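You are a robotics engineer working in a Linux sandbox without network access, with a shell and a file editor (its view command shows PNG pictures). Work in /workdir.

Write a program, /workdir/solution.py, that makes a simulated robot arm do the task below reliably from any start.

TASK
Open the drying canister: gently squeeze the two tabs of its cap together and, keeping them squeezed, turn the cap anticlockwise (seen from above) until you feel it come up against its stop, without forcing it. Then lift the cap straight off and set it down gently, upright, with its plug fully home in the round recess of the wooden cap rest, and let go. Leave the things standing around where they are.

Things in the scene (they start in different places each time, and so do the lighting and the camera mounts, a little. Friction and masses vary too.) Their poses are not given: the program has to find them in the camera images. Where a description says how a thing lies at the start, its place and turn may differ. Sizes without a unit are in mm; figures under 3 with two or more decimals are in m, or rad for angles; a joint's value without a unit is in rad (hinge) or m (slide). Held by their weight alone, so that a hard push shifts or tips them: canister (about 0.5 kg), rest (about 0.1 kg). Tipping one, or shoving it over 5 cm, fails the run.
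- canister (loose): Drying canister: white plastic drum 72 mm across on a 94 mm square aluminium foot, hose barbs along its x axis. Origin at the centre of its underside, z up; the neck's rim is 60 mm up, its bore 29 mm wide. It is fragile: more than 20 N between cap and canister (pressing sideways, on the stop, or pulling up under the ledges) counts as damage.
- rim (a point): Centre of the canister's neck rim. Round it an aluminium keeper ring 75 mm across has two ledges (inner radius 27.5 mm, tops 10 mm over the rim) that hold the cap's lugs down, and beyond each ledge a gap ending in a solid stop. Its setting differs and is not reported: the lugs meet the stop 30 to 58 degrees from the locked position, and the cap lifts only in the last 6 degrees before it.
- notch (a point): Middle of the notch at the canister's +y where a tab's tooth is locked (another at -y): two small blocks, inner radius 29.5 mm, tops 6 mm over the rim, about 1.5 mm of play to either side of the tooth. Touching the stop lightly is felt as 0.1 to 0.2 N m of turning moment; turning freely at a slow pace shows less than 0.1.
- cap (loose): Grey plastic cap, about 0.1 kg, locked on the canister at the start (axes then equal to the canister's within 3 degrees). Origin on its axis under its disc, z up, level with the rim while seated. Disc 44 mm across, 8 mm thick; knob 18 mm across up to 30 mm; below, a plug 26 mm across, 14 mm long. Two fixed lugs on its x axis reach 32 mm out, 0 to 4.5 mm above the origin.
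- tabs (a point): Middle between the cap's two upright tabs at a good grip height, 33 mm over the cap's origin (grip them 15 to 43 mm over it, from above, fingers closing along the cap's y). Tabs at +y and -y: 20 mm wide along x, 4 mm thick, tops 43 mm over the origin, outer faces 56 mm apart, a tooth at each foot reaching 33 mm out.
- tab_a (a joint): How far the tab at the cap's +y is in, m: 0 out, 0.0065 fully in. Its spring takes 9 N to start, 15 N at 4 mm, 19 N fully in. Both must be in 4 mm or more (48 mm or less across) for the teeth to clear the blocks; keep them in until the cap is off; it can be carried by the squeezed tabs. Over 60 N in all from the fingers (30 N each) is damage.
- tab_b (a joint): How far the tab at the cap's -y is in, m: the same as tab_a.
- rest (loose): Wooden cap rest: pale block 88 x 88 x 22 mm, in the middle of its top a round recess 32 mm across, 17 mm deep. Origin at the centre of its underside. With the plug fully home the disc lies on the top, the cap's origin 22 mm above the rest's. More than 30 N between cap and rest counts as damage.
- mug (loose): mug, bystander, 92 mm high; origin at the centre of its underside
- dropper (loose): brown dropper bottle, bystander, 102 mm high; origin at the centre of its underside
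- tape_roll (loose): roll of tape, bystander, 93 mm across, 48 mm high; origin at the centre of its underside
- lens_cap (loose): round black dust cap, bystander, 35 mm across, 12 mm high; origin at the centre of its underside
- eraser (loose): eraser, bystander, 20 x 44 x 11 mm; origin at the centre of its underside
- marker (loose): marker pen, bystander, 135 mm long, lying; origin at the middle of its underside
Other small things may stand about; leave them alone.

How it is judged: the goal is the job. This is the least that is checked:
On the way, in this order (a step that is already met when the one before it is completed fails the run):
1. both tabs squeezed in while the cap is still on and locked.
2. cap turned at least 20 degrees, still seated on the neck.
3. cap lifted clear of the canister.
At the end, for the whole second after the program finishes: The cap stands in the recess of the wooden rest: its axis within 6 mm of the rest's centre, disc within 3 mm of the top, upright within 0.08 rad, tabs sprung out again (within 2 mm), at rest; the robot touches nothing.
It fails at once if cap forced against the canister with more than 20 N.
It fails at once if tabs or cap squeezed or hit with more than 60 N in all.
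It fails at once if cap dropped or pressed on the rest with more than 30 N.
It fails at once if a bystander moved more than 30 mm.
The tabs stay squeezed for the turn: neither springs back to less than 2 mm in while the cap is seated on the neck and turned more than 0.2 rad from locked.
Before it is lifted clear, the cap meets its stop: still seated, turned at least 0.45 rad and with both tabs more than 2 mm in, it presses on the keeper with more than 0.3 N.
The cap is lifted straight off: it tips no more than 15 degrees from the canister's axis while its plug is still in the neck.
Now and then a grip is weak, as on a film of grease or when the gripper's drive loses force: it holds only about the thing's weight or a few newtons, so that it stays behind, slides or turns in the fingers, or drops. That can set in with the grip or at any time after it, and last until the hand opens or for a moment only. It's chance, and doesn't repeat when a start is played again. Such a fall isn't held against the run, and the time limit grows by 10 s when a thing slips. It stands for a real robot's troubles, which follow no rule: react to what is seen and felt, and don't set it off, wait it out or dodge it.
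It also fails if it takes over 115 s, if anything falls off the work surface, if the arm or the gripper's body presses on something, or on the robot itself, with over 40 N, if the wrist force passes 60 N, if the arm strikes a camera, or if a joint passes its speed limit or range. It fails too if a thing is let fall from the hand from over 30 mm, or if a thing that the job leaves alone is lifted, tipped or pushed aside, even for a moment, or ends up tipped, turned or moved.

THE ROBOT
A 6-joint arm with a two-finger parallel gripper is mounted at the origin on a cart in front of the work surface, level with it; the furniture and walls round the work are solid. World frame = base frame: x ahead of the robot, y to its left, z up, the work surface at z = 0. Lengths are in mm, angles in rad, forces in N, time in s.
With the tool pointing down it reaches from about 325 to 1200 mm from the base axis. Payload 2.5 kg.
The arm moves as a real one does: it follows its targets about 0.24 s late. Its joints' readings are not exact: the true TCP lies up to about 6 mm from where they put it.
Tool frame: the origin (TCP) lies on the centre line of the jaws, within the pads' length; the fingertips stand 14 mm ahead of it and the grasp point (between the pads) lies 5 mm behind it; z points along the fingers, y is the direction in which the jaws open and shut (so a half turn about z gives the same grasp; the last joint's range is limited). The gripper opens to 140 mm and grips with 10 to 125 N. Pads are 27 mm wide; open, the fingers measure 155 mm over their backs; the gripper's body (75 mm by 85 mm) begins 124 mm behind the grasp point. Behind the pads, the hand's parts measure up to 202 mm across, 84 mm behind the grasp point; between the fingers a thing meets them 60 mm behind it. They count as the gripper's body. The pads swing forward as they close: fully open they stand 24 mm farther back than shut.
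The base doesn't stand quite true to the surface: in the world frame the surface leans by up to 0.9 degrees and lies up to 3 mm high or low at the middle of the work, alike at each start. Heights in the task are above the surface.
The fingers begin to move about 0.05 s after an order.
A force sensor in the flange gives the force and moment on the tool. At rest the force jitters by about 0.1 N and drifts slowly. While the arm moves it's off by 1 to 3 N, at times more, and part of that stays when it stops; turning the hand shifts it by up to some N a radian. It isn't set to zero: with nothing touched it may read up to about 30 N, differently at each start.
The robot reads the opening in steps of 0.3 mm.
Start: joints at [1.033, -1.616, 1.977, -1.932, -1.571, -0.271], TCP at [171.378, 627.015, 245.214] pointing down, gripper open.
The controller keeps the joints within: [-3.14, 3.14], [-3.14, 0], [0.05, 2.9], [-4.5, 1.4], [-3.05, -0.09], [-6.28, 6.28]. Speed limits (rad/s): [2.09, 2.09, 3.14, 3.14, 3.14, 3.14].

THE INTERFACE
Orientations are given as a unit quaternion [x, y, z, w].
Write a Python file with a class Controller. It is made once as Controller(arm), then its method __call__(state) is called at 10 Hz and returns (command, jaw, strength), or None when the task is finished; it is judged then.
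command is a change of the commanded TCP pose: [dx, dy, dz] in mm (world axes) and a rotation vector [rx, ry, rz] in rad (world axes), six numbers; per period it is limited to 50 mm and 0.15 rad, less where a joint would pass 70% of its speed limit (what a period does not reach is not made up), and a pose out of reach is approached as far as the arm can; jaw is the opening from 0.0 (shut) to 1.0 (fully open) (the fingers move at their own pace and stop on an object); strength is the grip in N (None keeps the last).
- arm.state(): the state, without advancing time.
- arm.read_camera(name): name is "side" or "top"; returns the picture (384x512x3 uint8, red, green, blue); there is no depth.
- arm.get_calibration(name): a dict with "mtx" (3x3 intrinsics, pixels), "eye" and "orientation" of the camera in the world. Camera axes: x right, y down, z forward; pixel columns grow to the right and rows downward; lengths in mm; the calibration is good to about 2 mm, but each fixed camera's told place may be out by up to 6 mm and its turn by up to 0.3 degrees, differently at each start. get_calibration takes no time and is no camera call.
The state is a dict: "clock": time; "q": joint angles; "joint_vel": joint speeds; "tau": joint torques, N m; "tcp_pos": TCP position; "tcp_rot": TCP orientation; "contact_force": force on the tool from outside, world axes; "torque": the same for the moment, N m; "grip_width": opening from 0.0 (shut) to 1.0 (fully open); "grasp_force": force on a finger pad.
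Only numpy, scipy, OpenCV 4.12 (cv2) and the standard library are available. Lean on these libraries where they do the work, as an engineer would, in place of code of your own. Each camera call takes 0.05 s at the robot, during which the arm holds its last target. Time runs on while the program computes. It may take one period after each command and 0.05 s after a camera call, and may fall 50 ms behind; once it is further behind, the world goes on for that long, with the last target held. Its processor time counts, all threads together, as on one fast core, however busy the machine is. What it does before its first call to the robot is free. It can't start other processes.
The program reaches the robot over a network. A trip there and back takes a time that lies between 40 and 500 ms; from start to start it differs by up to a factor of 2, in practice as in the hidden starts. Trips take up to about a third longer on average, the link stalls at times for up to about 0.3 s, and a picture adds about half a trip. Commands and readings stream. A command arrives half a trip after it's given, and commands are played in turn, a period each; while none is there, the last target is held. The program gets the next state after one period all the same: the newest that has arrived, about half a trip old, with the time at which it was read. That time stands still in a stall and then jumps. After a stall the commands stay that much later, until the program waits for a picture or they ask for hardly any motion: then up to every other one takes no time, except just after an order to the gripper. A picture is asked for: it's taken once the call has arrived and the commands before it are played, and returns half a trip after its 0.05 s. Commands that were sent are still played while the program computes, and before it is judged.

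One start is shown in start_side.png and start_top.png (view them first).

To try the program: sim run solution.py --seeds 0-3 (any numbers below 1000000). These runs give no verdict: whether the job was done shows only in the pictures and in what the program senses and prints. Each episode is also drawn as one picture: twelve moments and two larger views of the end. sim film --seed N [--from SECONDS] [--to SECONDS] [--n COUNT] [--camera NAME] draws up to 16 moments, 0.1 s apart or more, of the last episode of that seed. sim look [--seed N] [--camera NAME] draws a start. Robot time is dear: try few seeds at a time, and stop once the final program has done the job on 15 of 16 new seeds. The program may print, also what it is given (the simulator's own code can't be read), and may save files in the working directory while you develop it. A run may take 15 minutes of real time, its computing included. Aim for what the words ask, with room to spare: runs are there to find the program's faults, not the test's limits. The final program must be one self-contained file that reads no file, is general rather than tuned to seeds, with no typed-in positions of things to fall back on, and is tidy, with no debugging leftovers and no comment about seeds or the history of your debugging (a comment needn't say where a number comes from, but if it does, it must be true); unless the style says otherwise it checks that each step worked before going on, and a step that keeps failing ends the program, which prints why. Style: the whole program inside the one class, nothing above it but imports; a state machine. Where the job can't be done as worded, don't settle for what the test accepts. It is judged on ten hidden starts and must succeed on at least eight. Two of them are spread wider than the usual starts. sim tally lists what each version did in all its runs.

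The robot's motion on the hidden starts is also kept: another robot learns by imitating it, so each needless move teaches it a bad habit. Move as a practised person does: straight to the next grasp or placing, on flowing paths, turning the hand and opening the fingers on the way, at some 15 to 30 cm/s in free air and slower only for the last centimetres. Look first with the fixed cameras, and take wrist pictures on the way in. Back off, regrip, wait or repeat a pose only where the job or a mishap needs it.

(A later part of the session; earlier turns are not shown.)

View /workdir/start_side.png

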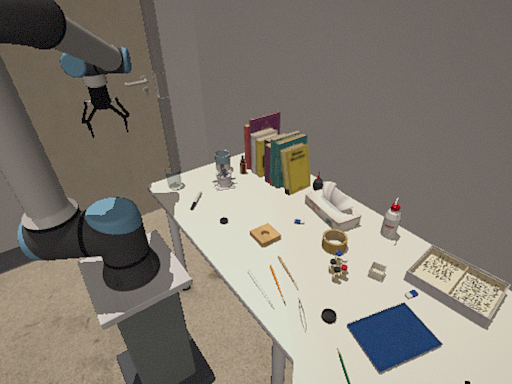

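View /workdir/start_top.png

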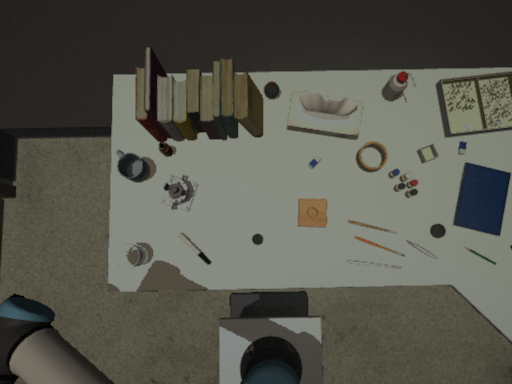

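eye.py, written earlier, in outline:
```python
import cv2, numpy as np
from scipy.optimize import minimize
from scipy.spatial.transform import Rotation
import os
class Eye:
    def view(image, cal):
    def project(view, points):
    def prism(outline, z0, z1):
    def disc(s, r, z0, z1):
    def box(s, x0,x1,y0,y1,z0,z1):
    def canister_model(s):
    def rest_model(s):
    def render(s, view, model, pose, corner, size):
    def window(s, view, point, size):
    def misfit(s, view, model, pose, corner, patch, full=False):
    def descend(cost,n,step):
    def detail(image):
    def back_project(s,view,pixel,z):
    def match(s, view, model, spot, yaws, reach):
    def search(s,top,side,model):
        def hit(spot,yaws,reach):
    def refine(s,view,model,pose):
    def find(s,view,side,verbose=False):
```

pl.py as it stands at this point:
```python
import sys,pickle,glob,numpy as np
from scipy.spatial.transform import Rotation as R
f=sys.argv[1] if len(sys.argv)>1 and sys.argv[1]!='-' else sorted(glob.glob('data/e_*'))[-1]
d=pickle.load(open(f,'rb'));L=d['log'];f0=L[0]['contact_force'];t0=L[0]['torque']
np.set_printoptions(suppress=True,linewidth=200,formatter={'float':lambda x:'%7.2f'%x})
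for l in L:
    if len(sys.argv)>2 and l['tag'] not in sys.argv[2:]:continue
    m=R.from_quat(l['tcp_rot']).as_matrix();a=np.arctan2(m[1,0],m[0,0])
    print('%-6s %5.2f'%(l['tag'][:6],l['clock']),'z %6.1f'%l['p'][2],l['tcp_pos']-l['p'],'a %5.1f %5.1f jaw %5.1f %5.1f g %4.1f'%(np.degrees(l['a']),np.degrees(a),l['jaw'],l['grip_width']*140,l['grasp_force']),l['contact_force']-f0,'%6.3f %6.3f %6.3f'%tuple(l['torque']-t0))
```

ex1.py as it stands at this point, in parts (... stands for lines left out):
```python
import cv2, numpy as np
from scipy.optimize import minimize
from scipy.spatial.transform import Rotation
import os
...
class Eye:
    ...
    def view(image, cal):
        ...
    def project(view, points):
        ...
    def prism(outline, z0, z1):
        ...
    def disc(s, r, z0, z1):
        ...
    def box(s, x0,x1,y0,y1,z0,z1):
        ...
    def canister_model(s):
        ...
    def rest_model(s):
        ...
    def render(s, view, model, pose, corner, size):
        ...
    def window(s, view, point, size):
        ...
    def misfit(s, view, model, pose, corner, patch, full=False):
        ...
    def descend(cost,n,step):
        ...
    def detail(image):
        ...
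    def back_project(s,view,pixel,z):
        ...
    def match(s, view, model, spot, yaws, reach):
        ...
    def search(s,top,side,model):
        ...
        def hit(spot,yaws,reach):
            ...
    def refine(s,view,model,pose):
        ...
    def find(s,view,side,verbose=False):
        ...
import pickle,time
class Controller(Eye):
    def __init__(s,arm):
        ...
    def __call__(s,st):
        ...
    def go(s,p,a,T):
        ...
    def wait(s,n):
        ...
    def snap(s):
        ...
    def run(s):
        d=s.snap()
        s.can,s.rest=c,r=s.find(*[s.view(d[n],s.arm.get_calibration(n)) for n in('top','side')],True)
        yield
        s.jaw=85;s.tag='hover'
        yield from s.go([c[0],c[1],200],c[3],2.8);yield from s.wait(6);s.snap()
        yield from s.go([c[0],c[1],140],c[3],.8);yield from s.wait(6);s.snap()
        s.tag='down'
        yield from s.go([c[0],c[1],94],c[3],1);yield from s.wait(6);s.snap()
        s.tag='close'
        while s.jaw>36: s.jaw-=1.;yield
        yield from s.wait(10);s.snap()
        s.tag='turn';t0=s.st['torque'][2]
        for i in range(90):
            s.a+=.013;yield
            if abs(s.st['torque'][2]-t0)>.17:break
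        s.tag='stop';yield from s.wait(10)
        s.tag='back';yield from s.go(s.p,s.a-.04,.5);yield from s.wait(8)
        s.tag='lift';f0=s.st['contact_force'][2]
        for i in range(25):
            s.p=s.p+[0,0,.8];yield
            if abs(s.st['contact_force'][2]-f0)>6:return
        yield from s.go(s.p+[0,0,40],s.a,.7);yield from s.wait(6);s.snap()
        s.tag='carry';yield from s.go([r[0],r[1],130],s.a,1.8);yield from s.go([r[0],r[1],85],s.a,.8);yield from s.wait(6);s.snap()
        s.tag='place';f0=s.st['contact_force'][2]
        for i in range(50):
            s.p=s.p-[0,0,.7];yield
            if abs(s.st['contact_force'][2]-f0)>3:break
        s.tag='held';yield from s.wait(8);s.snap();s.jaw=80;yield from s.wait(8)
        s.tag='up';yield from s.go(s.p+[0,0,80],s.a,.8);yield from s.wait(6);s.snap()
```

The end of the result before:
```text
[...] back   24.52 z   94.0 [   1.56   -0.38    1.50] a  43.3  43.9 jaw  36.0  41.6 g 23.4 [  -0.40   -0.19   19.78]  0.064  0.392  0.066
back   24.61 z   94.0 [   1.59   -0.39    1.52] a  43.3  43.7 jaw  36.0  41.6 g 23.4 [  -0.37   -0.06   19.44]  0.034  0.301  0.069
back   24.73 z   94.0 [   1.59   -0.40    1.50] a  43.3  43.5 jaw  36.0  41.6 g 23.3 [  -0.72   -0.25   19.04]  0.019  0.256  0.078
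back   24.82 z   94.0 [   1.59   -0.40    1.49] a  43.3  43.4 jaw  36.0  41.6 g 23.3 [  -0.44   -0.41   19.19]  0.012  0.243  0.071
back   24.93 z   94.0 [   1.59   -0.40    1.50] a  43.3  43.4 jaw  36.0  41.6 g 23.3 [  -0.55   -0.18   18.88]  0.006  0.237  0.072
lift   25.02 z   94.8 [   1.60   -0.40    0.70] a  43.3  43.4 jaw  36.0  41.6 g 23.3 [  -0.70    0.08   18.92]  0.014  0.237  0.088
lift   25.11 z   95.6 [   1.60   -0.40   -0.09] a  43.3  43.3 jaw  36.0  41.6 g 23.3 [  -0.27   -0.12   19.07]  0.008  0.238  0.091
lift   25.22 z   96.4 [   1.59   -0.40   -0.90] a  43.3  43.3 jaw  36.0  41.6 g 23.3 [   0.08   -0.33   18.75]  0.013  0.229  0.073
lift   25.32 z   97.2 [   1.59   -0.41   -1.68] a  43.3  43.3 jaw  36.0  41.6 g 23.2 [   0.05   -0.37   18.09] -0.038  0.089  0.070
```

```bash
cd /workdir; cat > hp.py <<'E'
import sys,pickle,glob,numpy as np,cv2
from eye import Eye
e=Eye();d=pickle.load(open(sorted(glob.glob('data/e_*'))[-1],'rb'));rows=[[],[]]
for p in d['pics'][1:5]:
    for k,(n,z,h) in enumerate((('top',200,80),('side',80,64))):
        v=e.view(p[n],d['cal'][n]);t=p['st']['tcp_pos'];u=e.project(v,t+[0,0,z]).astype(int);s=480/2/h
        im=cv2.resize(p[n][u[1]-h:u[1]+h,u[0]-h:u[0]+h,::-1],(480,480),interpolation=cv2.INTER_CUBIC)
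        if n=='top': im=cv2.convertScaleAbs(im,alpha=1.4)
        for zz in(0,100,200,300,400,500):
            q=(e.project(v,t+[0,0,zz])-u+h+.5)*s-.5;cv2.circle(im,tuple(q.round().astype(int).tolist()),2,(0,0,255),-1)
        rows[k].append(im)
cv2.imwrite('z.png',np.vstack([np.hstack(r) for r in rows]))
E
python3 hp.py
```

View /workdir/z.png

View /workdir/pics/film_13_3.png

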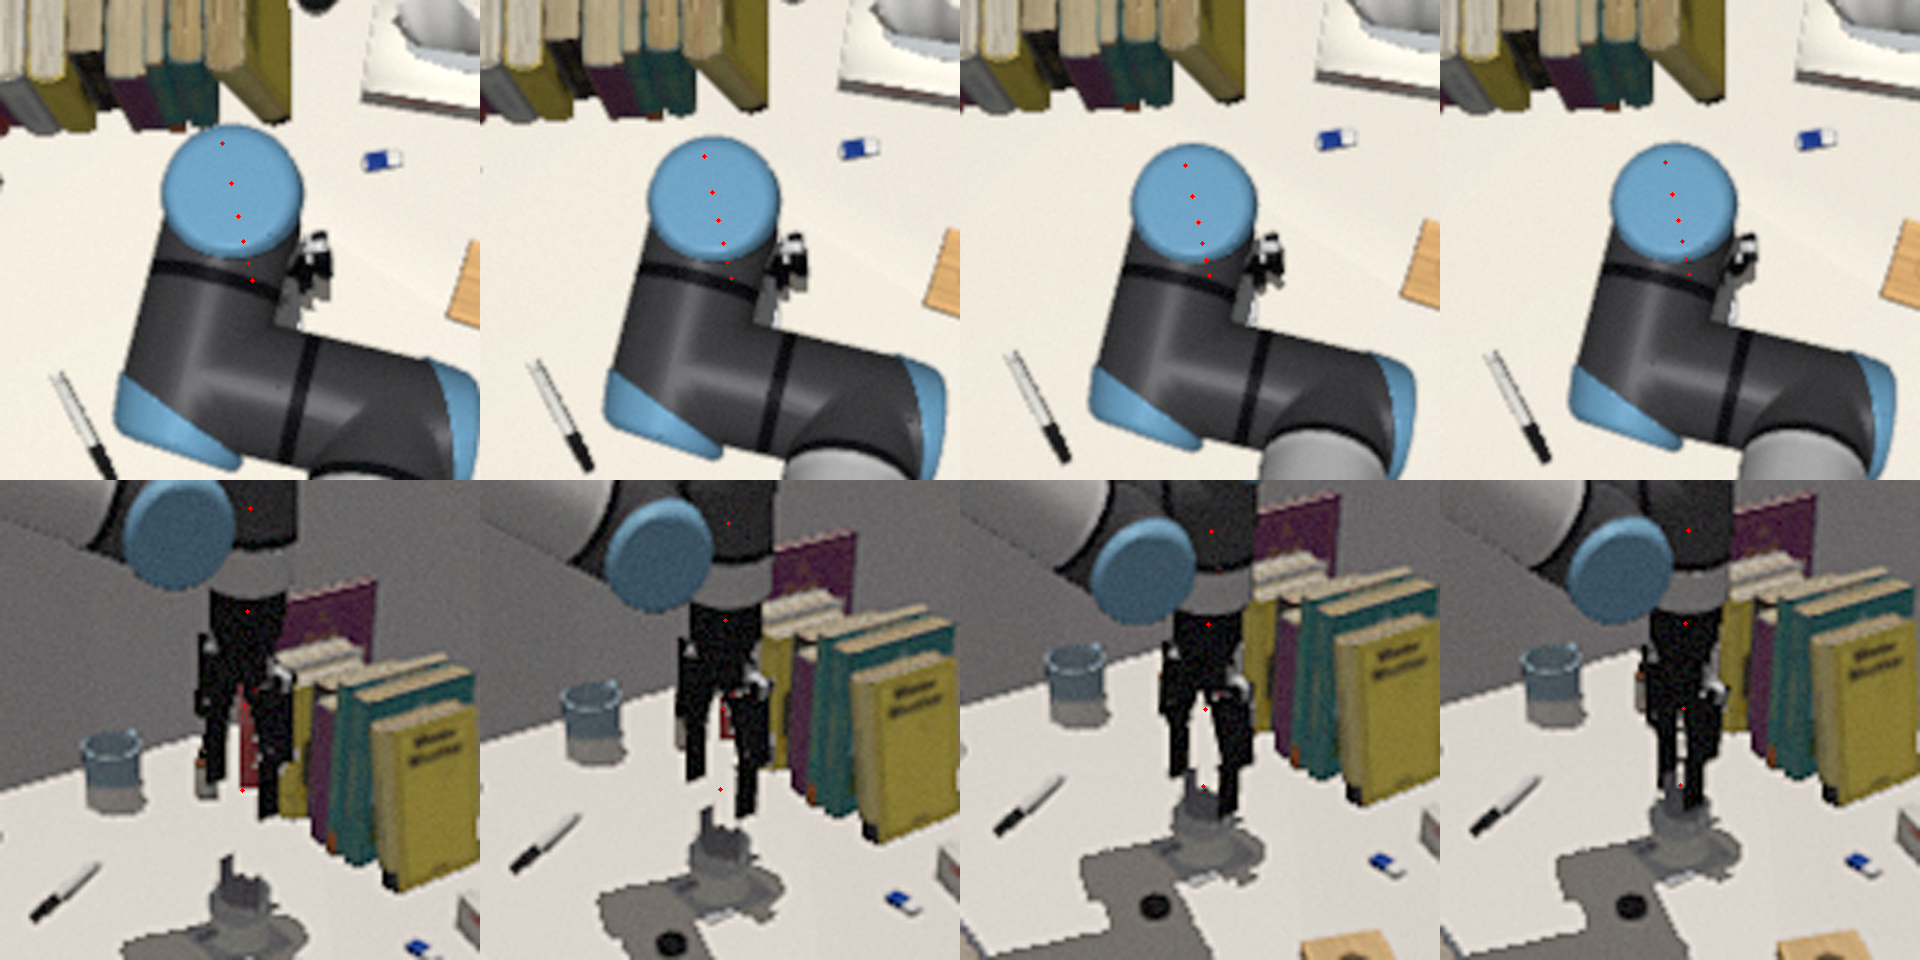

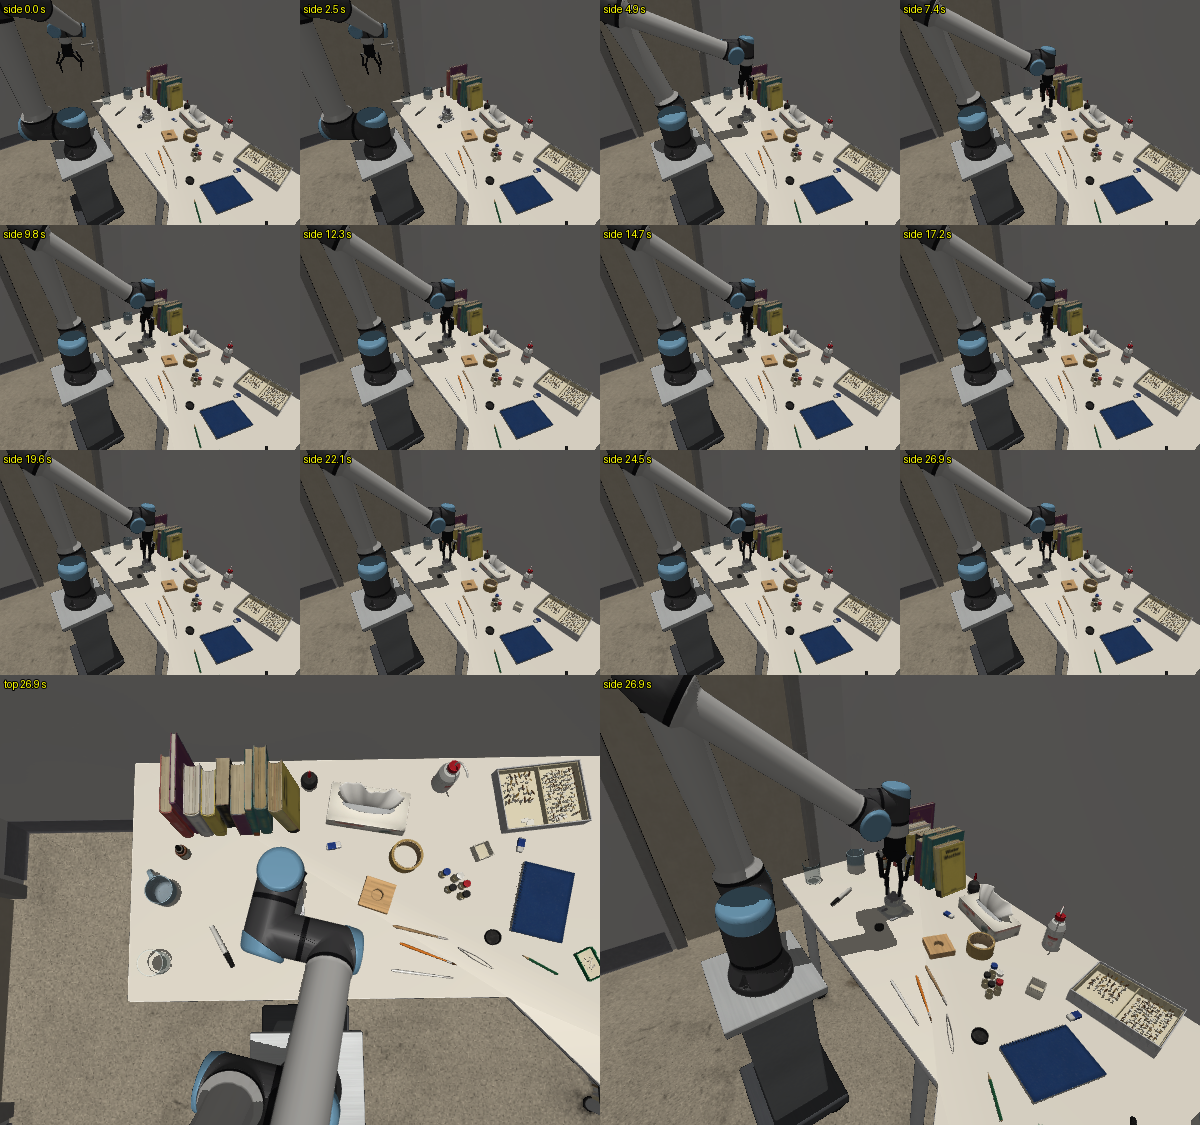

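```bash
cd /workdir; python3 - <<'E'
s=open('ex1.py').read()
a=s.index("        s.jaw=85;s.tag='hover'")
s=s[:a]+'''        s.jaw=85;s.tag='hover'
        yield from s.go([c[0],c[1],180],c[3],2.6)
        yield from s.go([c[0],c[1],140],c[3],.5);yield from s.wait(6);s.snap()
        yield from s.go([c[0],c[1],97],c[3],.7);yield from s.pinch('cy',76,85)
        yield from s.go([c[0],c[1],135],c[3],.5);s.jaw=42
        yield from s.go(s.p,c[3]+np.pi/2,1.4);yield from s.go([c[0],c[1],96],s.a,.7)
        yield from s.pinch('cx',42,45)
        yield from s.go([c[0],c[1],135],s.a,.5);yield from s.wait(3);s.jaw=6;yield from s.wait(2)
        yield from s.touch('cz',115);s.jaw=43
        yield from s.go([c[0],c[1],160],s.a,.5)
        s.tag='rhover';yield from s.go([r[0],r[1],150],c[3]+.8,1.6);yield from s.go([r[0],r[1],80],s.a,.7);yield from s.wait(6);s.snap();s.jaw=112
        yield from s.go([r[0],r[1],60],r[3],.9);yield from s.go([r[0],r[1],17],s.a,.7);yield from s.pinch('ry',112,112)
        yield from s.go([r[0],r[1],60],s.a,.5);yield from s.go(s.p,r[3]+np.pi/2,1.4);yield from s.go([r[0],r[1],17],s.a,.7);yield from s.pinch('rx',112,112)
        yield from s.go([r[0],r[1],60],s.a,.5);yield from s.wait(3);s.jaw=6;yield from s.go([r[0]+22*np.cos(s.a),r[1]+22*np.sin(s.a),55],s.a,.6)
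        yield from s.touch('rz',46)
    def pinch(s,tag,w,out):
        s.jaw=w;yield from s.wait(9);s.tag=tag;m0=s.st['torque'].copy()
        while s.jaw>10 and np.linalg.norm(s.st['torque']-m0)<.035: s.jaw-=.6;yield
        s.jaw=out;s.tag='x';yield from s.wait(3)
    def touch(s,tag,z):
        yield from s.go([*s.p[:2],z],s.a,.5);yield from s.wait(6);s.tag=tag;f0=s.st['contact_force'][2]
        for i in range(100):
            if s.st['contact_force'][2]-f0>3:break
            s.p=s.p-[0,0,.25];yield
        s.tag=tag+'2';yield from s.go(s.p+[0,0,6],s.a,.2);yield from s.wait(5);s.tag='x'
'''
open('ex2.py','w').write(s.replace("'data/e_","'data/p_"))
E
sim run ex2.py --seeds 0-1; for f in data/p_*; do python3 pl.py $f cy cx ry rx cz cz2 rz rz2| awk '{if($1!=p){for(i=(n>5?n-5:0);i<n;i++)print b[i];n=0;print ""} b[n++]=$0;p=$1}END{for(i=0;i<n;i++)print b[i]}'; done
```

```text
seed 0: ran (50.58 s, 1.12 s of it while the program computed)
  peaks (forces smoothed over 0.04 s; joint_speed as a share of its limit): {'wrist_N': 19.82, 'joint_speed': 0.47}
  printed:
       [(0.72, 0.45), (0.49, 0.25), (0.35, 0.18)] [569.8 196.1] -33.0 0.31
       [(0.91, 0.9), (0.35, 0.34), (0.36, 0.33)] [553.2 -65. ] 12.9 0.09
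    data/p_1799222471554.pkl
seed 1: stopped at 28.57 s: the force at the wrist passed 60 N (28.57 s, 1.15 s of it while the program computed)
  peaks (forces smoothed over 0.04 s; joint_speed as a share of its limit): {'wrist_N': 60.24, 'joint_speed': 0.47}
  printed:
       [(0.61, 0.62), (0.4, 0.24), (0.36, 0.17)] [536.4 115.7] 24.7 0.28
       [(0.87, 0.9), (0.35, 0.33), (0.35, 0.3)] [ 593.3 -114.4] -5.7 0.11
seed 0 drawn, picture: /workdir/pics/film_15_0.png
seed 1 drawn, picture: /workdir/pics/film_15_1.png
2 run

cy      9.88 z   97.0 [  -0.00    0.01    0.01] a -33.0 -33.0 jaw  63.4  65.6 g  0.0 [   6.85  -12.17   -0.34] -0.470  0.085  0.047
cy      9.96 z   97.0 [   0.00    0.01    0.01] a -33.0 -33.0 jaw  62.8  65.3 g  0.0 [   7.04  -12.48   -0.04] -0.463  0.079  0.046
cy     10.07 z   97.0 [  -0.01    0.01    0.02] a -33.0 -33.0 jaw  62.2  64.7 g  0.0 [   6.82  -12.65    0.00] -0.463  0.093  0.048
cy     10.18 z   97.0 [  -0.00    0.01    0.01] a -33.0 -33.0 jaw  61.6  64.0 g  0.0 [   7.05  -12.47   -0.14] -0.465  0.086  0.048
cy     10.28 z   97.0 [  -0.01    0.01    0.00] a -33.0 -33.0 jaw  61.0  63.4 g  0.0 [   6.96  -12.51   -0.07] -0.459  0.079  0.050

cx     18.07 z   96.0 [   0.00    0.01    0.01] a  57.0  53.8 jaw  18.0  20.5 g  0.0 [   2.32   -0.54    0.34] -0.082 -0.030 -0.005
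cx     18.17 z   96.0 [  -0.00    0.01    0.00] a  57.0  53.8 jaw  17.4  19.8 g  0.0 [   2.23   -0.17    0.31] -0.085 -0.027 -0.004
cx     18.27 z   96.0 [   0.00    0.01    0.01] a  57.0  53.8 jaw  16.8  19.2 g  0.0 [   2.09   -0.27    0.06] -0.081 -0.017 -0.001
cx     18.38 z   96.0 [   0.00    0.02    0.01] a  57.0  53.8 jaw  16.2  18.5 g  0.0 [   1.90   -0.30    0.33] -0.086 -0.025 -0.003
cx     18.47 z   96.0 [   0.00    0.02    0.01] a  57.0  53.8 jaw  15.6  17.9 g  0.0 [   2.19   -0.66    0.00] -0.068  0.005 -0.009

cz     24.57 z  105.8 [   0.01    0.01    1.67] a  57.0  53.8 jaw   6.0   5.8 g  0.0 [   3.06   -1.12   -0.12] -0.103 -0.059 -0.004
cz     24.68 z  105.5 [  -0.00    0.01    1.56] a  57.0  53.8 jaw   6.0   5.8 g  0.0 [   2.89   -0.90    0.36] -0.092 -0.037 -0.004
cz     24.78 z  105.2 [  -0.00   -0.00    1.46] a  57.0  53.8 jaw   6.0   5.8 g  0.0 [   1.80   -0.61    0.07] -0.088 -0.024  0.001
cz     24.88 z  105.0 [  -0.00    0.01    1.44] a  57.0  53.8 jaw   6.0   5.8 g  0.0 [   2.06   -0.71    0.05] -0.093 -0.017 -0.005
cz     24.95 z  104.8 [   0.02    0.02    1.51] a  57.0  53.8 jaw   6.0   5.8 g  0.3 [   2.35   -0.99    0.48] -0.097  0.011  0.003

cz2    25.28 z  110.8 [   0.31    0.02   -4.93] a  57.0  53.8 jaw   6.0   5.8 g  4.9 [  -1.38   -1.79   10.09] -0.274  1.282 -0.008
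cz2    25.37 z  110.8 [   0.41    0.03   -4.98] a  57.0  53.8 jaw   6.0   5.8 g  5.9 [  -2.09   -1.31   11.88] -0.288  1.528 -0.009
cz2    25.48 z  110.8 [   0.25    0.03   -4.64] a  57.0  53.8 jaw   6.0   5.8 g  1.0 [   2.11   -0.52    1.73] -0.066  0.130 -0.002
cz2    25.57 z  110.8 [  -0.01    0.01   -3.58] a  57.0  53.8 jaw   6.0   5.8 g  0.0 [   2.58   -1.53   -0.83] -0.111 -0.030 -0.002
cz2    25.68 z  110.8 [   0.02    0.01   -1.76] a  57.0  53.8 jaw   6.0   5.8 g  0.0 [   2.28   -0.87   -0.10] -0.103 -0.040 -0.002

ry     35.10 z   17.0 [  -0.01    0.01    0.01] a  12.9   9.8 jaw  95.8  97.8 g  0.0 [   6.44   -6.30    0.55] -0.325 -0.025  0.012
ry     35.19 z   17.0 [  -0.01    0.01    0.00] a  12.9   9.8 jaw  95.2  97.5 g  0.0 [   6.45   -6.35    0.13] -0.331 -0.015  0.015
ry     35.30 z   17.0 [  -0.00    0.02    0.01] a  12.9   9.8 jaw  94.6  96.5 g  0.0 [   6.14   -6.27    0.23] -0.330 -0.020  0.013
ry     35.40 z   17.0 [  -0.01    0.01    0.00] a  12.9   9.8 jaw  94.0  95.9 g  0.0 [   6.28   -6.50    0.17] -0.334 -0.025  0.010
ry     35.51 z   17.0 [  -0.00    0.01    0.01] a  12.9   9.8 jaw  93.4  95.2 g  0.0 [   6.36   -6.25    0.12] -0.332 -0.022  0.010

rx     41.69 z   17.0 [  -0.01    0.02    0.01] a 102.9  96.6 jaw  97.6  99.8 g  0.0 [  -4.11    1.40    0.58]  0.100  0.112  0.001
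rx     41.80 z   17.0 [   0.00    0.01    0.01] a 102.9  96.6 jaw  97.0  99.1 g  0.0 [  -3.79    1.15    0.57]  0.103  0.118 -0.002
rx     41.90 z   17.0 [  -0.01    0.01    0.00] a 102.9  96.6 jaw  96.4  98.5 g  0.0 [  -3.98    1.01    0.30]  0.099  0.120  0.001
rx     41.99 z   17.0 [  -0.01    0.01   -0.00] a 102.9  96.6 jaw  95.8  97.8 g  0.0 [  -3.97    1.61    0.54]  0.100  0.118 -0.004
rx     42.11 z   17.0 [   0.00    0.01    0.01] a 102.9  96.6 jaw  95.2  97.2 g  0.0 [  -4.10    1.26    0.35]  0.099  0.120 -0.004

rz     47.80 z   38.8 [   0.00    0.00    1.54] a 102.9  96.6 jaw   6.0   5.8 g  0.0 [  -4.07    0.15    0.26]  0.047  0.114  0.016
rz     47.91 z   38.5 [   0.00    0.01    1.52] a 102.9  96.6 jaw   6.0   5.8 g  0.0 [  -3.32    0.24    0.25]  0.067  0.099  0.008
rz     47.99 z   38.2 [  -0.00    0.01    1.55] a 102.9  96.6 jaw   6.0   5.8 g  0.0 [  -3.12    0.42    0.07]  0.061  0.102  0.008
rz     48.11 z   38.0 [  -0.00    0.02    1.51] a 102.9  96.6 jaw   6.0   5.8 g  0.0 [  -3.16   -0.00   -0.00]  0.055  0.108  0.008
rz     48.20 z   37.8 [  -0.01    0.02    1.53] a 102.9  96.6 jaw   6.0   5.8 g  0.1 [  -3.63    0.12    0.76]  0.056  0.115  0.016

rz2    48.30 z   40.8 [   0.11   -0.00   -1.60] a 102.9  96.6 jaw   6.0   5.8 g  2.7 [  -5.56    0.75    6.05]  0.354  0.659  0.019
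rz2    48.40 z   43.8 [   0.29   -0.07   -4.67] a 102.9  96.6 jaw   6.0   5.8 g  4.8 [  -6.13    1.76    9.58]  0.549  0.999  0.018
rz2    48.49 z   43.8 [   0.45   -0.13   -4.72] a 102.9  96.6 jaw   6.0   5.8 g  6.9 [  -7.43    2.06   14.17]  0.733  1.426  0.013
rz2    48.59 z   43.8 [   0.63   -0.21   -4.77] a 102.9  96.6 jaw   6.0   5.8 g  9.3 [  -8.81    2.25   18.94]  0.932  1.878 -0.009
rz2    48.67 z   43.8 [   0.73   -0.25   -4.74] a 102.9  96.6 jaw   6.0   5.8 g  8.2 [  -7.77    2.04   16.61]  0.789  1.621 -0.015
rz2    48.81 z   43.8 [   0.10   -0.03   -4.07] a 102.9  96.6 jaw   6.0   5.8 g  0.0 [  -3.94    0.42   -0.32]  0.070  0.116  0.007
rz2    48.91 z   43.8 [   0.01    0.02   -2.45] a 102.9  96.6 jaw   6.0   5.8 g  0.0 [  -3.51    0.15   -0.25]  0.075  0.108  0.007
```

```bash
cd /workdir; sim film --seed 1 --from 22 --to 28.5 --n 8 --camera side
```

```text
picture: /workdir/pics/part_0_1.png
```

View /workdir/pics/part_0_1.png

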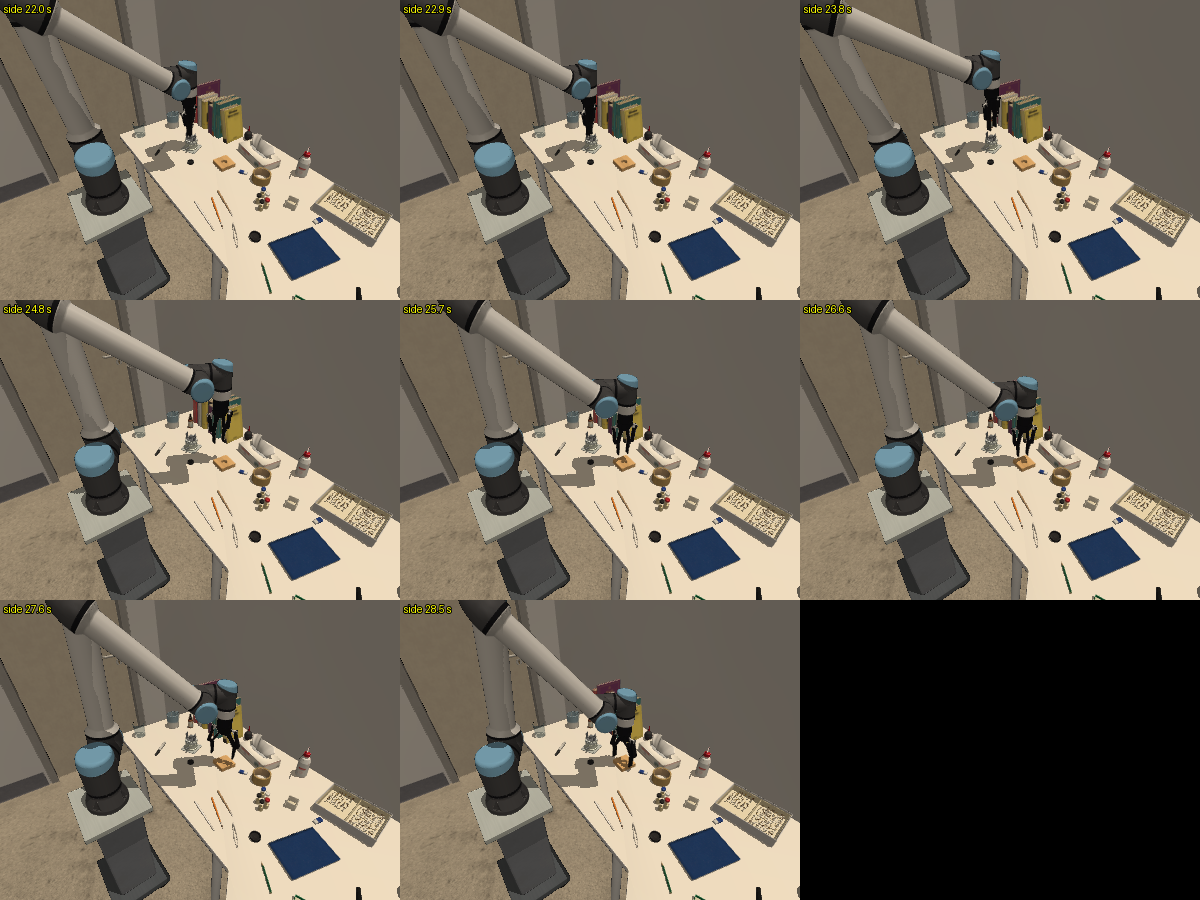

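```bash
cd /workdir; sed -i 's/n=int(T\*10)/n=int(max(T*10,abs(a-a0)*1.5\/.14+1))/; s/s.jaw=112$/s.jaw=118/; s/112,112/112,118/g; s/-=\.6;/-=.8;/' ex2.py; sim run ex2.py --seeds 1,4,7,8,11,12 | grep -v '^  *\[' 
```

```text
seed 1: ran (42.96 s, 1.12 s of it while the program computed)
  peaks (forces smoothed over 0.04 s; joint_speed as a share of its limit): {'wrist_N': 11.34, 'joint_speed': 0.42}
  printed:
    data/p_1799222588201.pkl
seed 4: ran (44.12 s, 1.12 s of it while the program computed)
  peaks (forces smoothed over 0.04 s; joint_speed as a share of its limit): {'wrist_N': 17.18, 'joint_speed': 0.42}
  printed:
    data/p_1799222590423.pkl
seed 7: ran (49.02 s, 1.16 s of it while the program computed)
  peaks (forces smoothed over 0.04 s; joint_speed as a share of its limit): {'wrist_N': 28.88, 'joint_speed': 0.42}
  printed:
    data/p_1799222595690.pkl
seed 8: ran (49.96 s, 1.22 s of it while the program computed)
  peaks (forces smoothed over 0.04 s; joint_speed as a share of its limit): {'wrist_N': 22.51, 'joint_speed': 0.42}
  printed:
    data/p_1799222603027.pkl
seed 11: ran (44.65 s, 1.33 s of it while the program computed)
  peaks (forces smoothed over 0.04 s; joint_speed as a share of its limit): {'wrist_N': 14.36, 'joint_speed': 0.42}
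  printed:
    data/p_1799222659945.pkl
seed 12: ran (44.53 s, 1.23 s of it while the program computed)
  peaks (forces smoothed over 0.04 s; joint_speed as a share of its limit): {'wrist_N': 17.71, 'joint_speed': 0.42}
  printed:
    data/p_1799222664358.pkl
seed 1 drawn, picture: /workdir/pics/film_21_1.png
seed 4 drawn, picture: /workdir/pics/film_21_4.png
seed 7 drawn, picture: /workdir/pics/film_21_7.png
seed 8 drawn, picture: /workdir/pics/film_21_8.png
seed 11 drawn, picture: /workdir/pics/film_21_11.png
seed 12 drawn, picture: /workdir/pics/film_21_12.png
6 run
```

```bash
cd /workdir; cat > cal.py <<'E'
import pickle,glob,numpy as np,cv2
from scipy.spatial.transform import Rotation as R
from scipy.optimize import least_squares
from eye import Eye
np.set_printoptions(suppress=True,precision=2,linewidth=200)
e=Eye()
def yawof(l): m=R.from_quat(l['tcp_rot']).as_matrix();return np.arctan2(m[1,0],m[0,0])
def pinch(L,tag,size):
    S=[l for l in L if l['tag']==tag];i=L.index(S[-1]) if 0 else [k for k,l in enumerate(L) if l['tag']==tag][-1]
    m0=np.mean([l['torque'] for l in S[:3]],0);l=L[i+1];a=yawof(l);y=np.array([-np.sin(a),np.cos(a)])
    dm=l['torque']-m0;f=np.array([-dm[1],dm[0]]) # force on the tool
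    w=(l['grip_width']+L[i]['grip_width'])*70
    return y,y@l['tcp_pos'][:2]-np.sign(f@y)*(w-size)/2,(round(w,1),round(f@y,3))
def touch(L,tag):
    S=[l for l in L if l['tag'] in(tag,tag+'2')];m0=S[0]['contact_force'][2]
    return [l for l in S if l['contact_force'][2]-m0>2][0]['tcp_pos'][2]
def cover_px(v,guess):
    im=v['image'];u=e.project(v,guess);rad=47*np.linalg.norm(e.project(v,guess+[1,0,0])-u)
    blue=im[...,2]-im[...,0];blue=(blue/np.median(cv2.getRectSubPix(blue,(15,15),tuple(u)))).astype(np.float32)
    a=np.linspace(0,2*np.pi,72,endpoint=False);dirs=np.c_[np.cos(a),np.sin(a)];r=np.arange(.4*rad,1.6*rad,.1)
    prof=cv2.remap(blue,(u+dirs[:,None]*r[:,None]).astype(np.float32),None,cv2.INTER_LINEAR)
    pts=u+dirs*r[np.argmax(prof<.4,1)][:,None]
    f=least_squares(lambda p:np.linalg.norm(pts-p[:2],axis=1)-p[2],[*u,rad],loss='cauchy',f_scale=.5)
    return f.x[:2],f.x[2]/rad*47,np.median(abs(f.fun))
back=lambda w:99.9-np.sqrt(1e4-(w/2-5)**2)
def fingers(v,st,th=7.5,wd=13.5,show=None):
    w=st['grip_width']*140;tip=back(w)-14;pose=np.r_[st['tcp_pos'],yawof(st)]
    m=dict(parts=[(0,e.box(-wd,wd,k*w/2,k*(w/2+th),tip,tip+90),1,1) for k in(1,-1)],shades=[0,1])
    up=dict(parts=[(0,e.box(-30,30,k*(w/2-10),k*(w/2+25),tip-15,tip+30),1,1) for k in(1,-1)],shades=[0,1])
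    c,pa=e.window(v,pose[:3]+[0,0,10],48)
    g=pa.max(2);dark=np.clip((.42-g)/.34,0,1)
    def cost(d):
        vv=dict(v,shift=d);t=e.render(vv,m,pose,c,48)[...,1];k=e.render(vv,up,pose,c,48)[...,1]
        pred=np.clip((.42-(bg*(1-t)+.04*t))/.34,0,1)
        return (k*(pred-dark)**2).sum()/k.sum()
    c0,bgp=e.window(v['bg'],pose[:3]+[0,0,10],48);bg=bgp.max(2)
    g0=min(((i,j) for i in range(-4,5) for j in range(-4,5)),key=lambda x:cost(np.array(x)));g0=np.array(g0)
    d,cc=e.descend(lambda x:cost(x+g0),2,.5)
    if show is not None:
        t=e.render(dict(v,shift=d+g0),m,pose,c,48)[...,1];show.append(np.hstack([pa,bgp*(1-t[...,None])]))
    return d+g0,cc
def sidefit(v,m,p):
    c,pa=e.window(v,p[:3]+[0,0,m['centre']],48);g=e.match(v,m,p[:3],[p[3]],5)[2]
    d,cc=e.descend(lambda x:e.misfit(dict(v,shift=x+g),m,p,c,pa),2,.5);return d+g
OUT=[];show=[]
for f in sorted(glob.glob('data/p_*')):
    d=pickle.load(open(f,'rb'));L=d['log'];V=lambda i,n:e.view(d['pics'][i][n],d['cal'][n])
    for k,(nm,p,m,i) in enumerate((('c',d['can'],e.canister_model(),1),('r',d['rest'],e.rest_model(),2))):
        A=[pinch(L,nm+'y',(56,88)[k]),pinch(L,nm+'x',(18,88)[k])]
        xy=np.linalg.solve([a[0] for a in A],[a[1] for a in A]);z=touch(L,nm+'z')-14-(90,22)[k]
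        st=d['pics'][i]['st'];vt=V(i,'top');vs=V(i,'side');vs['bg']=V(0,'side')
        u,rad,res=cover_px(vt,st['tcp_pos']+[0,0,385]);ht=e.back_project(vt,u,st['tcp_pos'][2]+385)-st['tcp_pos']
        ds,cc=fingers(vs,st,show=show);do=sidefit(V(0,'side'),m,p)
        true=np.r_[xy,z];up=[0,0,(70,22)[k]]
        print(nm,p[:2],'%4.0f'%np.degrees(p[3]),'true-vis',true-p[:3],'| cover',ht[:2],round(rad,1),round(res,2),'| fing',ds,round(cc,3),'obj',do,'siderr',e.project(vs,p[:3]+up)+do-ds-e.project(vs,true+up))
        OUT.append(dict(k=k,p=p,true=true,st=st,u=u,ds=ds,do=do,vt=vt,vs=vs,up=np.array(up)))
pickle.dump(OUT,open('cal.pkl','wb'))
cv2.imwrite('z.png',cv2.resize(np.clip(np.vstack([np.hstack(show[i:i+2]+show[i+2:i+4] if i+4<=len(show) else show[-4:]) for i in range(0,len(show),4)])[...,::-1]*200,0,255).astype(np.uint8),None,fx=5,fy=5,interpolation=cv2.INTER_CUBIC))
E
OMP_NUM_THREADS=1 python3 cal.py
```

View /workdir/z.png

```text
c [569.77 196.05]  -33 true-vis [1.94 2.93 2.03] | cover [0.9 2.8] 45.9 0.34 | fing [-1.62  0.31] 0.03 obj [-1.53  0.9 ] siderr [0.12 1.36]
r [553.2  -64.96]   13 true-vis [3.97 4.19 3.15] | cover [1.21 3.51] 45.3 0.25 | fing [-1.73  0.13] 0.024 obj [-1.59  0.8 ] siderr [0.   2.13]
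c [536.39 115.69]   25 true-vis [-5.34  7.34  2.09] | cover [-7.81  7.24] 45.4 0.29 | fing [0.3  0.12] 0.026 obj [2.74 1.11] siderr [4.4  1.75]
r [ 593.28 -114.4 ]   -6 true-vis [ -8.15 -11.18   3.78] | cover [-6.8  9.8] 45.1 0.25 | fing [ 0.01 -0.11] 0.011 obj [2.93 1.02] siderr [ 2.66 -0.32]
c [599.29  74.91]  -29 true-vis [-8.45  5.01  3.31] | cover [-9.16  3.71] 45.7 0.37 | fing [-1.29  0.21] 0.101 obj [1.05 0.09] siderr [4.55 0.45]
r [ 612.87 -223.83]  -19 true-vis [-7.41  6.21  4.2 ] | cover [-8.87  6.57] 45.4 0.34 | fing [-1.05 -0.06] 0.055 obj [ 1.4  -0.08] siderr [4.82 0.97]
c [537.26  84.85]  -19 true-vis [-0.06  3.98  1.87] | cover [-4.    2.78] 45.7 0.28 | fing [-1.73 -0.73] 0.075 obj [-1.49 -0.28] siderr [0.75 1.23]
r [ 431.59 -141.7 ]   18 true-vis [2.4  4.72 2.01] | cover [-1.72  3.67] 44.9 0.25 | fing [-1.95 -0.99] 0.024 obj [-1.77 -0.22] siderr [0.34 2.08]
c [515.85 268.12]   16 true-vis [-1.83  0.93  1.53] | cover [-3.81  0.36] 46.5 0.53 | fing [0.44 0.54] 0.117 obj [0.97 0.68] siderr [1.01 0.39]
r [483.14 -41.52]   -7 true-vis [-2.15  2.11  2.49] | cover [-2.52  0.9 ] 45.5 0.23 | fing [-0.05 -1.11] 0.046 obj [1.39 0.7 ] siderr [2.19 2.35]
c [403.64 180.23]  -32 true-vis [-12.14   1.34   1.26] | cover [-10.12   1.  ] 45.1 0.3 | fing [-1.51 -1.67] 0.186 obj [ 1.58 -1.07] siderr [5.77 0.17]
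r [ 577.92 -148.52]  -21 true-vis [-10.19   2.87   3.75] | cover [-8.79  4.06] 45.5 0.4 | fing [-0.87 -3.06] 0.14 obj [ 1.47 -2.42] siderr [4.73 0.89]
c [578.05 100.67]  -23 true-vis [-1.57  7.83  2.97] | cover [-4.06  4.9 ] 46.3 0.35 | fing [-2.55 -0.36] 0.028 obj [-1.42  0.35] siderr [2.4  1.98]
r [ 431.41 -140.88]  -23 true-vis [-0.35  8.94  2.18] | cover [-3.42  7.07] 44.8 0.17 | fing [-2.62 -0.52] 0.019 obj [-0.94  0.65] siderr [3.06 2.9 ]
```

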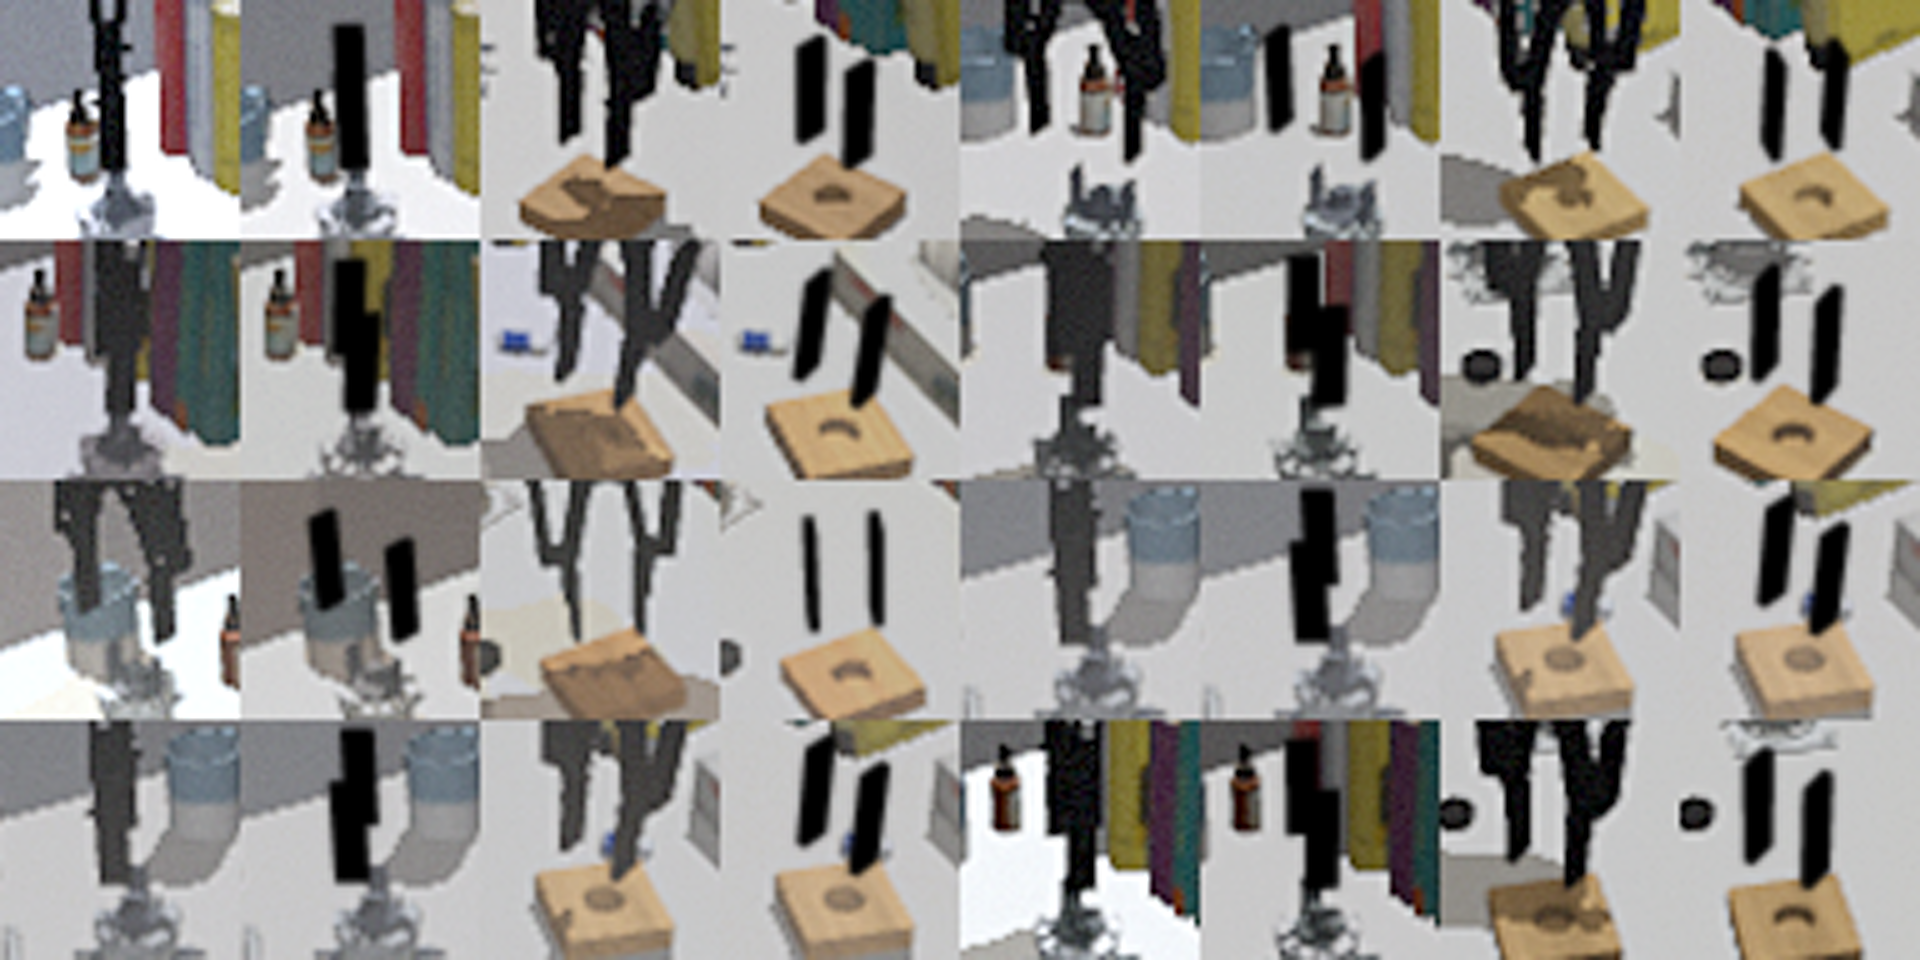

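```bash
cd /workdir; python3 - <<'E'
s=open('cal.py').read()
s=s.replace("-np.sign(f@y)*(w-size)/2","+np.sign(f@y)*(w-size)/2").replace("dm=l['torque']-m0;","dm=max((q['torque']-m0 for q in L[i+1:i+4]),key=np.linalg.norm);")
a=s.index("def fingers");b=s.index("def sidefit")
s=s[:a]+'''import os
TH,WD,TIP=[float(x) for x in os.environ.get('F','7.5,12,14').split(',')]
def fingers(v,st,th=TH,wd=WD,show=None):
    w=st['grip_width']*140;tip=back(w)-TIP;pose=np.r_[st['tcp_pos'],yawof(st)]
    m=dict(parts=[(0,e.box(-wd,wd,k*w/2,k*(w/2+th),tip,tip+90),1,1) for k in(1,-1)],shades=[0,1])
    up=dict(parts=[(0,e.box(-35,35,k*(w/2-20),k*(w/2+30),tip-20,tip+20),1,1) for k in(1,-1)],shades=[0,1])
    c=np.round(e.project(v,pose[:3])-24).astype(int);cut=lambda im:im[c[1]:c[1]+48,c[0]:c[0]+48]
    pa,bg=cut(v['image']),cut(v['bg']['image']);bg=bg*np.median(v['image']/(v['bg']['image']+1))
    k=e.render(v,up,pose,c,48)[...,1]>.5
    black=np.percentile(pa[k],4,axis=0)
    def cost(d):
        t=e.render(dict(v,shift=d),m,pose,c,48)[...,1:]
        r=(bg+(black-bg)*t-pa)[k]
        return np.log1p((r**2).mean(1)/25**2).mean()
    g0=min(((i,j) for i in range(-5,6) for j in range(-5,6)),key=lambda x:cost(np.array(x)));g0=np.array(g0)
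    d,cc=e.descend(lambda x:cost(x+g0),2,.5)
    if show is not None:
        t=e.render(dict(v,shift=d+g0),m,pose,c,48)[...,1:];show.append(np.hstack([pa,bg+(black-bg)*t])/200)
    return d+g0,cc
'''+s[b:]
open('cal.py','w').write(s)
E
OMP_NUM_THREADS=1 python3 cal.py; cp z.png z2.png; for F in 7.5,13.5,14 7.5,11,14 10,11,14 10,12,14; do echo $F; F=$F python3 cal.py | sed 's/.*fing//' | awk '{print}' | tr -d '[]' | awk '{c+=$3;x+=$(NF-1);xx+=$(NF-1)^2;y+=$NF;yy+=$NF^2}END{print c/NR,x/NR,sqrt(xx/NR-(x/NR)^2),y/NR,sqrt(yy/NR-(y/NR)^2)}'; done
```

```text
c [569.77 196.05]  -33 true-vis [-1.99 -2.93  2.03] | cover [0.9 2.8] 45.9 0.34 | fing [-1.78  0.5 ] 0.24 obj [-1.53  0.9 ] siderr [0.28 0.38]
r [553.2  -64.96]   13 true-vis [-3.97 -4.18  3.15] | cover [1.21 3.51] 45.3 0.25 | fing [-1.77 -0.14] 0.404 obj [-1.59  0.8 ] siderr [0.29 0.69]
c [536.39 115.69]   25 true-vis [ 5.44 -7.45  2.09] | cover [-7.81  7.24] 45.4 0.29 | fing [0.3  0.12] 0.259 obj [2.74 1.11] siderr [0.47 1.01]
r [ 593.28 -114.4 ]   -6 true-vis [ 8.18 11.11  3.78] | cover [-6.8  9.8] 45.1 0.25 | fing [-0.04 -0.24] 0.578 obj [2.93 1.02] siderr [3.11 4.11]
c [599.29  74.91]  -29 true-vis [ 8.51 -5.03  3.31] | cover [-9.16  3.71] 45.7 0.37 | fing [-1.25  0.35] 0.193 obj [1.05 0.09] siderr [0.04 0.43]
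r [ 612.87 -223.83]  -19 true-vis [ 7.42 -6.27  4.2 ] | cover [-8.87  6.57] 45.4 0.34 | fing [-1.24  0.32] 0.478 obj [ 1.4  -0.08] siderr [0.01 0.23]
c [537.26  84.85]  -19 true-vis [ 0.09 -4.06  1.87] | cover [-4.    2.78] 45.7 0.28 | fing [-2.07 -0.68] 0.224 obj [-1.49 -0.28] siderr [0.05 0.33]
r [ 431.59 -141.7 ]   18 true-vis [-2.41 -4.81  2.01] | cover [-1.72  3.67] 44.9 0.25 | fing [-2.   -0.14] 1.021 obj [-1.77 -0.22] siderr [ 0.03 -0.62]
c [515.85 268.12]   16 true-vis [ 1.94 -0.95  1.53] | cover [-3.81  0.36] 46.5 0.53 | fing [0.29 0.94] 0.123 obj [0.97 0.68] siderr [0.24 0.07]
r [483.14 -41.52]   -7 true-vis [ 2.29 -2.15  2.49] | cover [-2.52  0.9 ] 45.5 0.23 | fing [0.48 1.07] 0.432 obj [1.39 0.7 ] siderr [0.15 0.05]
c [403.64 180.23]  -32 true-vis [12.2  -1.35  1.26] | cover [-10.12   1.  ] 45.1 0.3 | fing [-1.06 -1.35] 0.13 obj [ 1.58 -1.07] siderr [-0.01  1.19]
r [ 577.92 -148.52]  -21 true-vis [10.31 -2.91  3.75] | cover [-8.79  4.06] 45.5 0.4 | fing [-0.95 -2.08] 0.076 obj [ 1.47 -2.42] siderr [-0.15  0.87]
c [578.05 100.67]  -23 true-vis [ 1.64 -7.92  2.97] | cover [-4.06  4.9 ] 46.3 0.35 | fing [-2.52 -0.31] 0.244 obj [-1.42  0.35] siderr [-0.21  0.51]
r [ 431.41 -140.88]  -23 true-vis [ 0.38 -9.03  2.18] | cover [-3.42  7.07] 44.8 0.17 | fing [-2.43 -0.26] 0.84 obj [-0.94  0.65] siderr [0.05 0.02]
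7.5,13.5,14
0.421857 0.252143 0.834114 0.805714 1.13818
7.5,11,14
0.359786 0.340714 0.729349 0.55 1.04603
10,11,14
0.393429 0.414286 0.781443 0.867143 1.2169
10,12,14
0.412643 0.401429 0.832208 0.987857 1.27929
```

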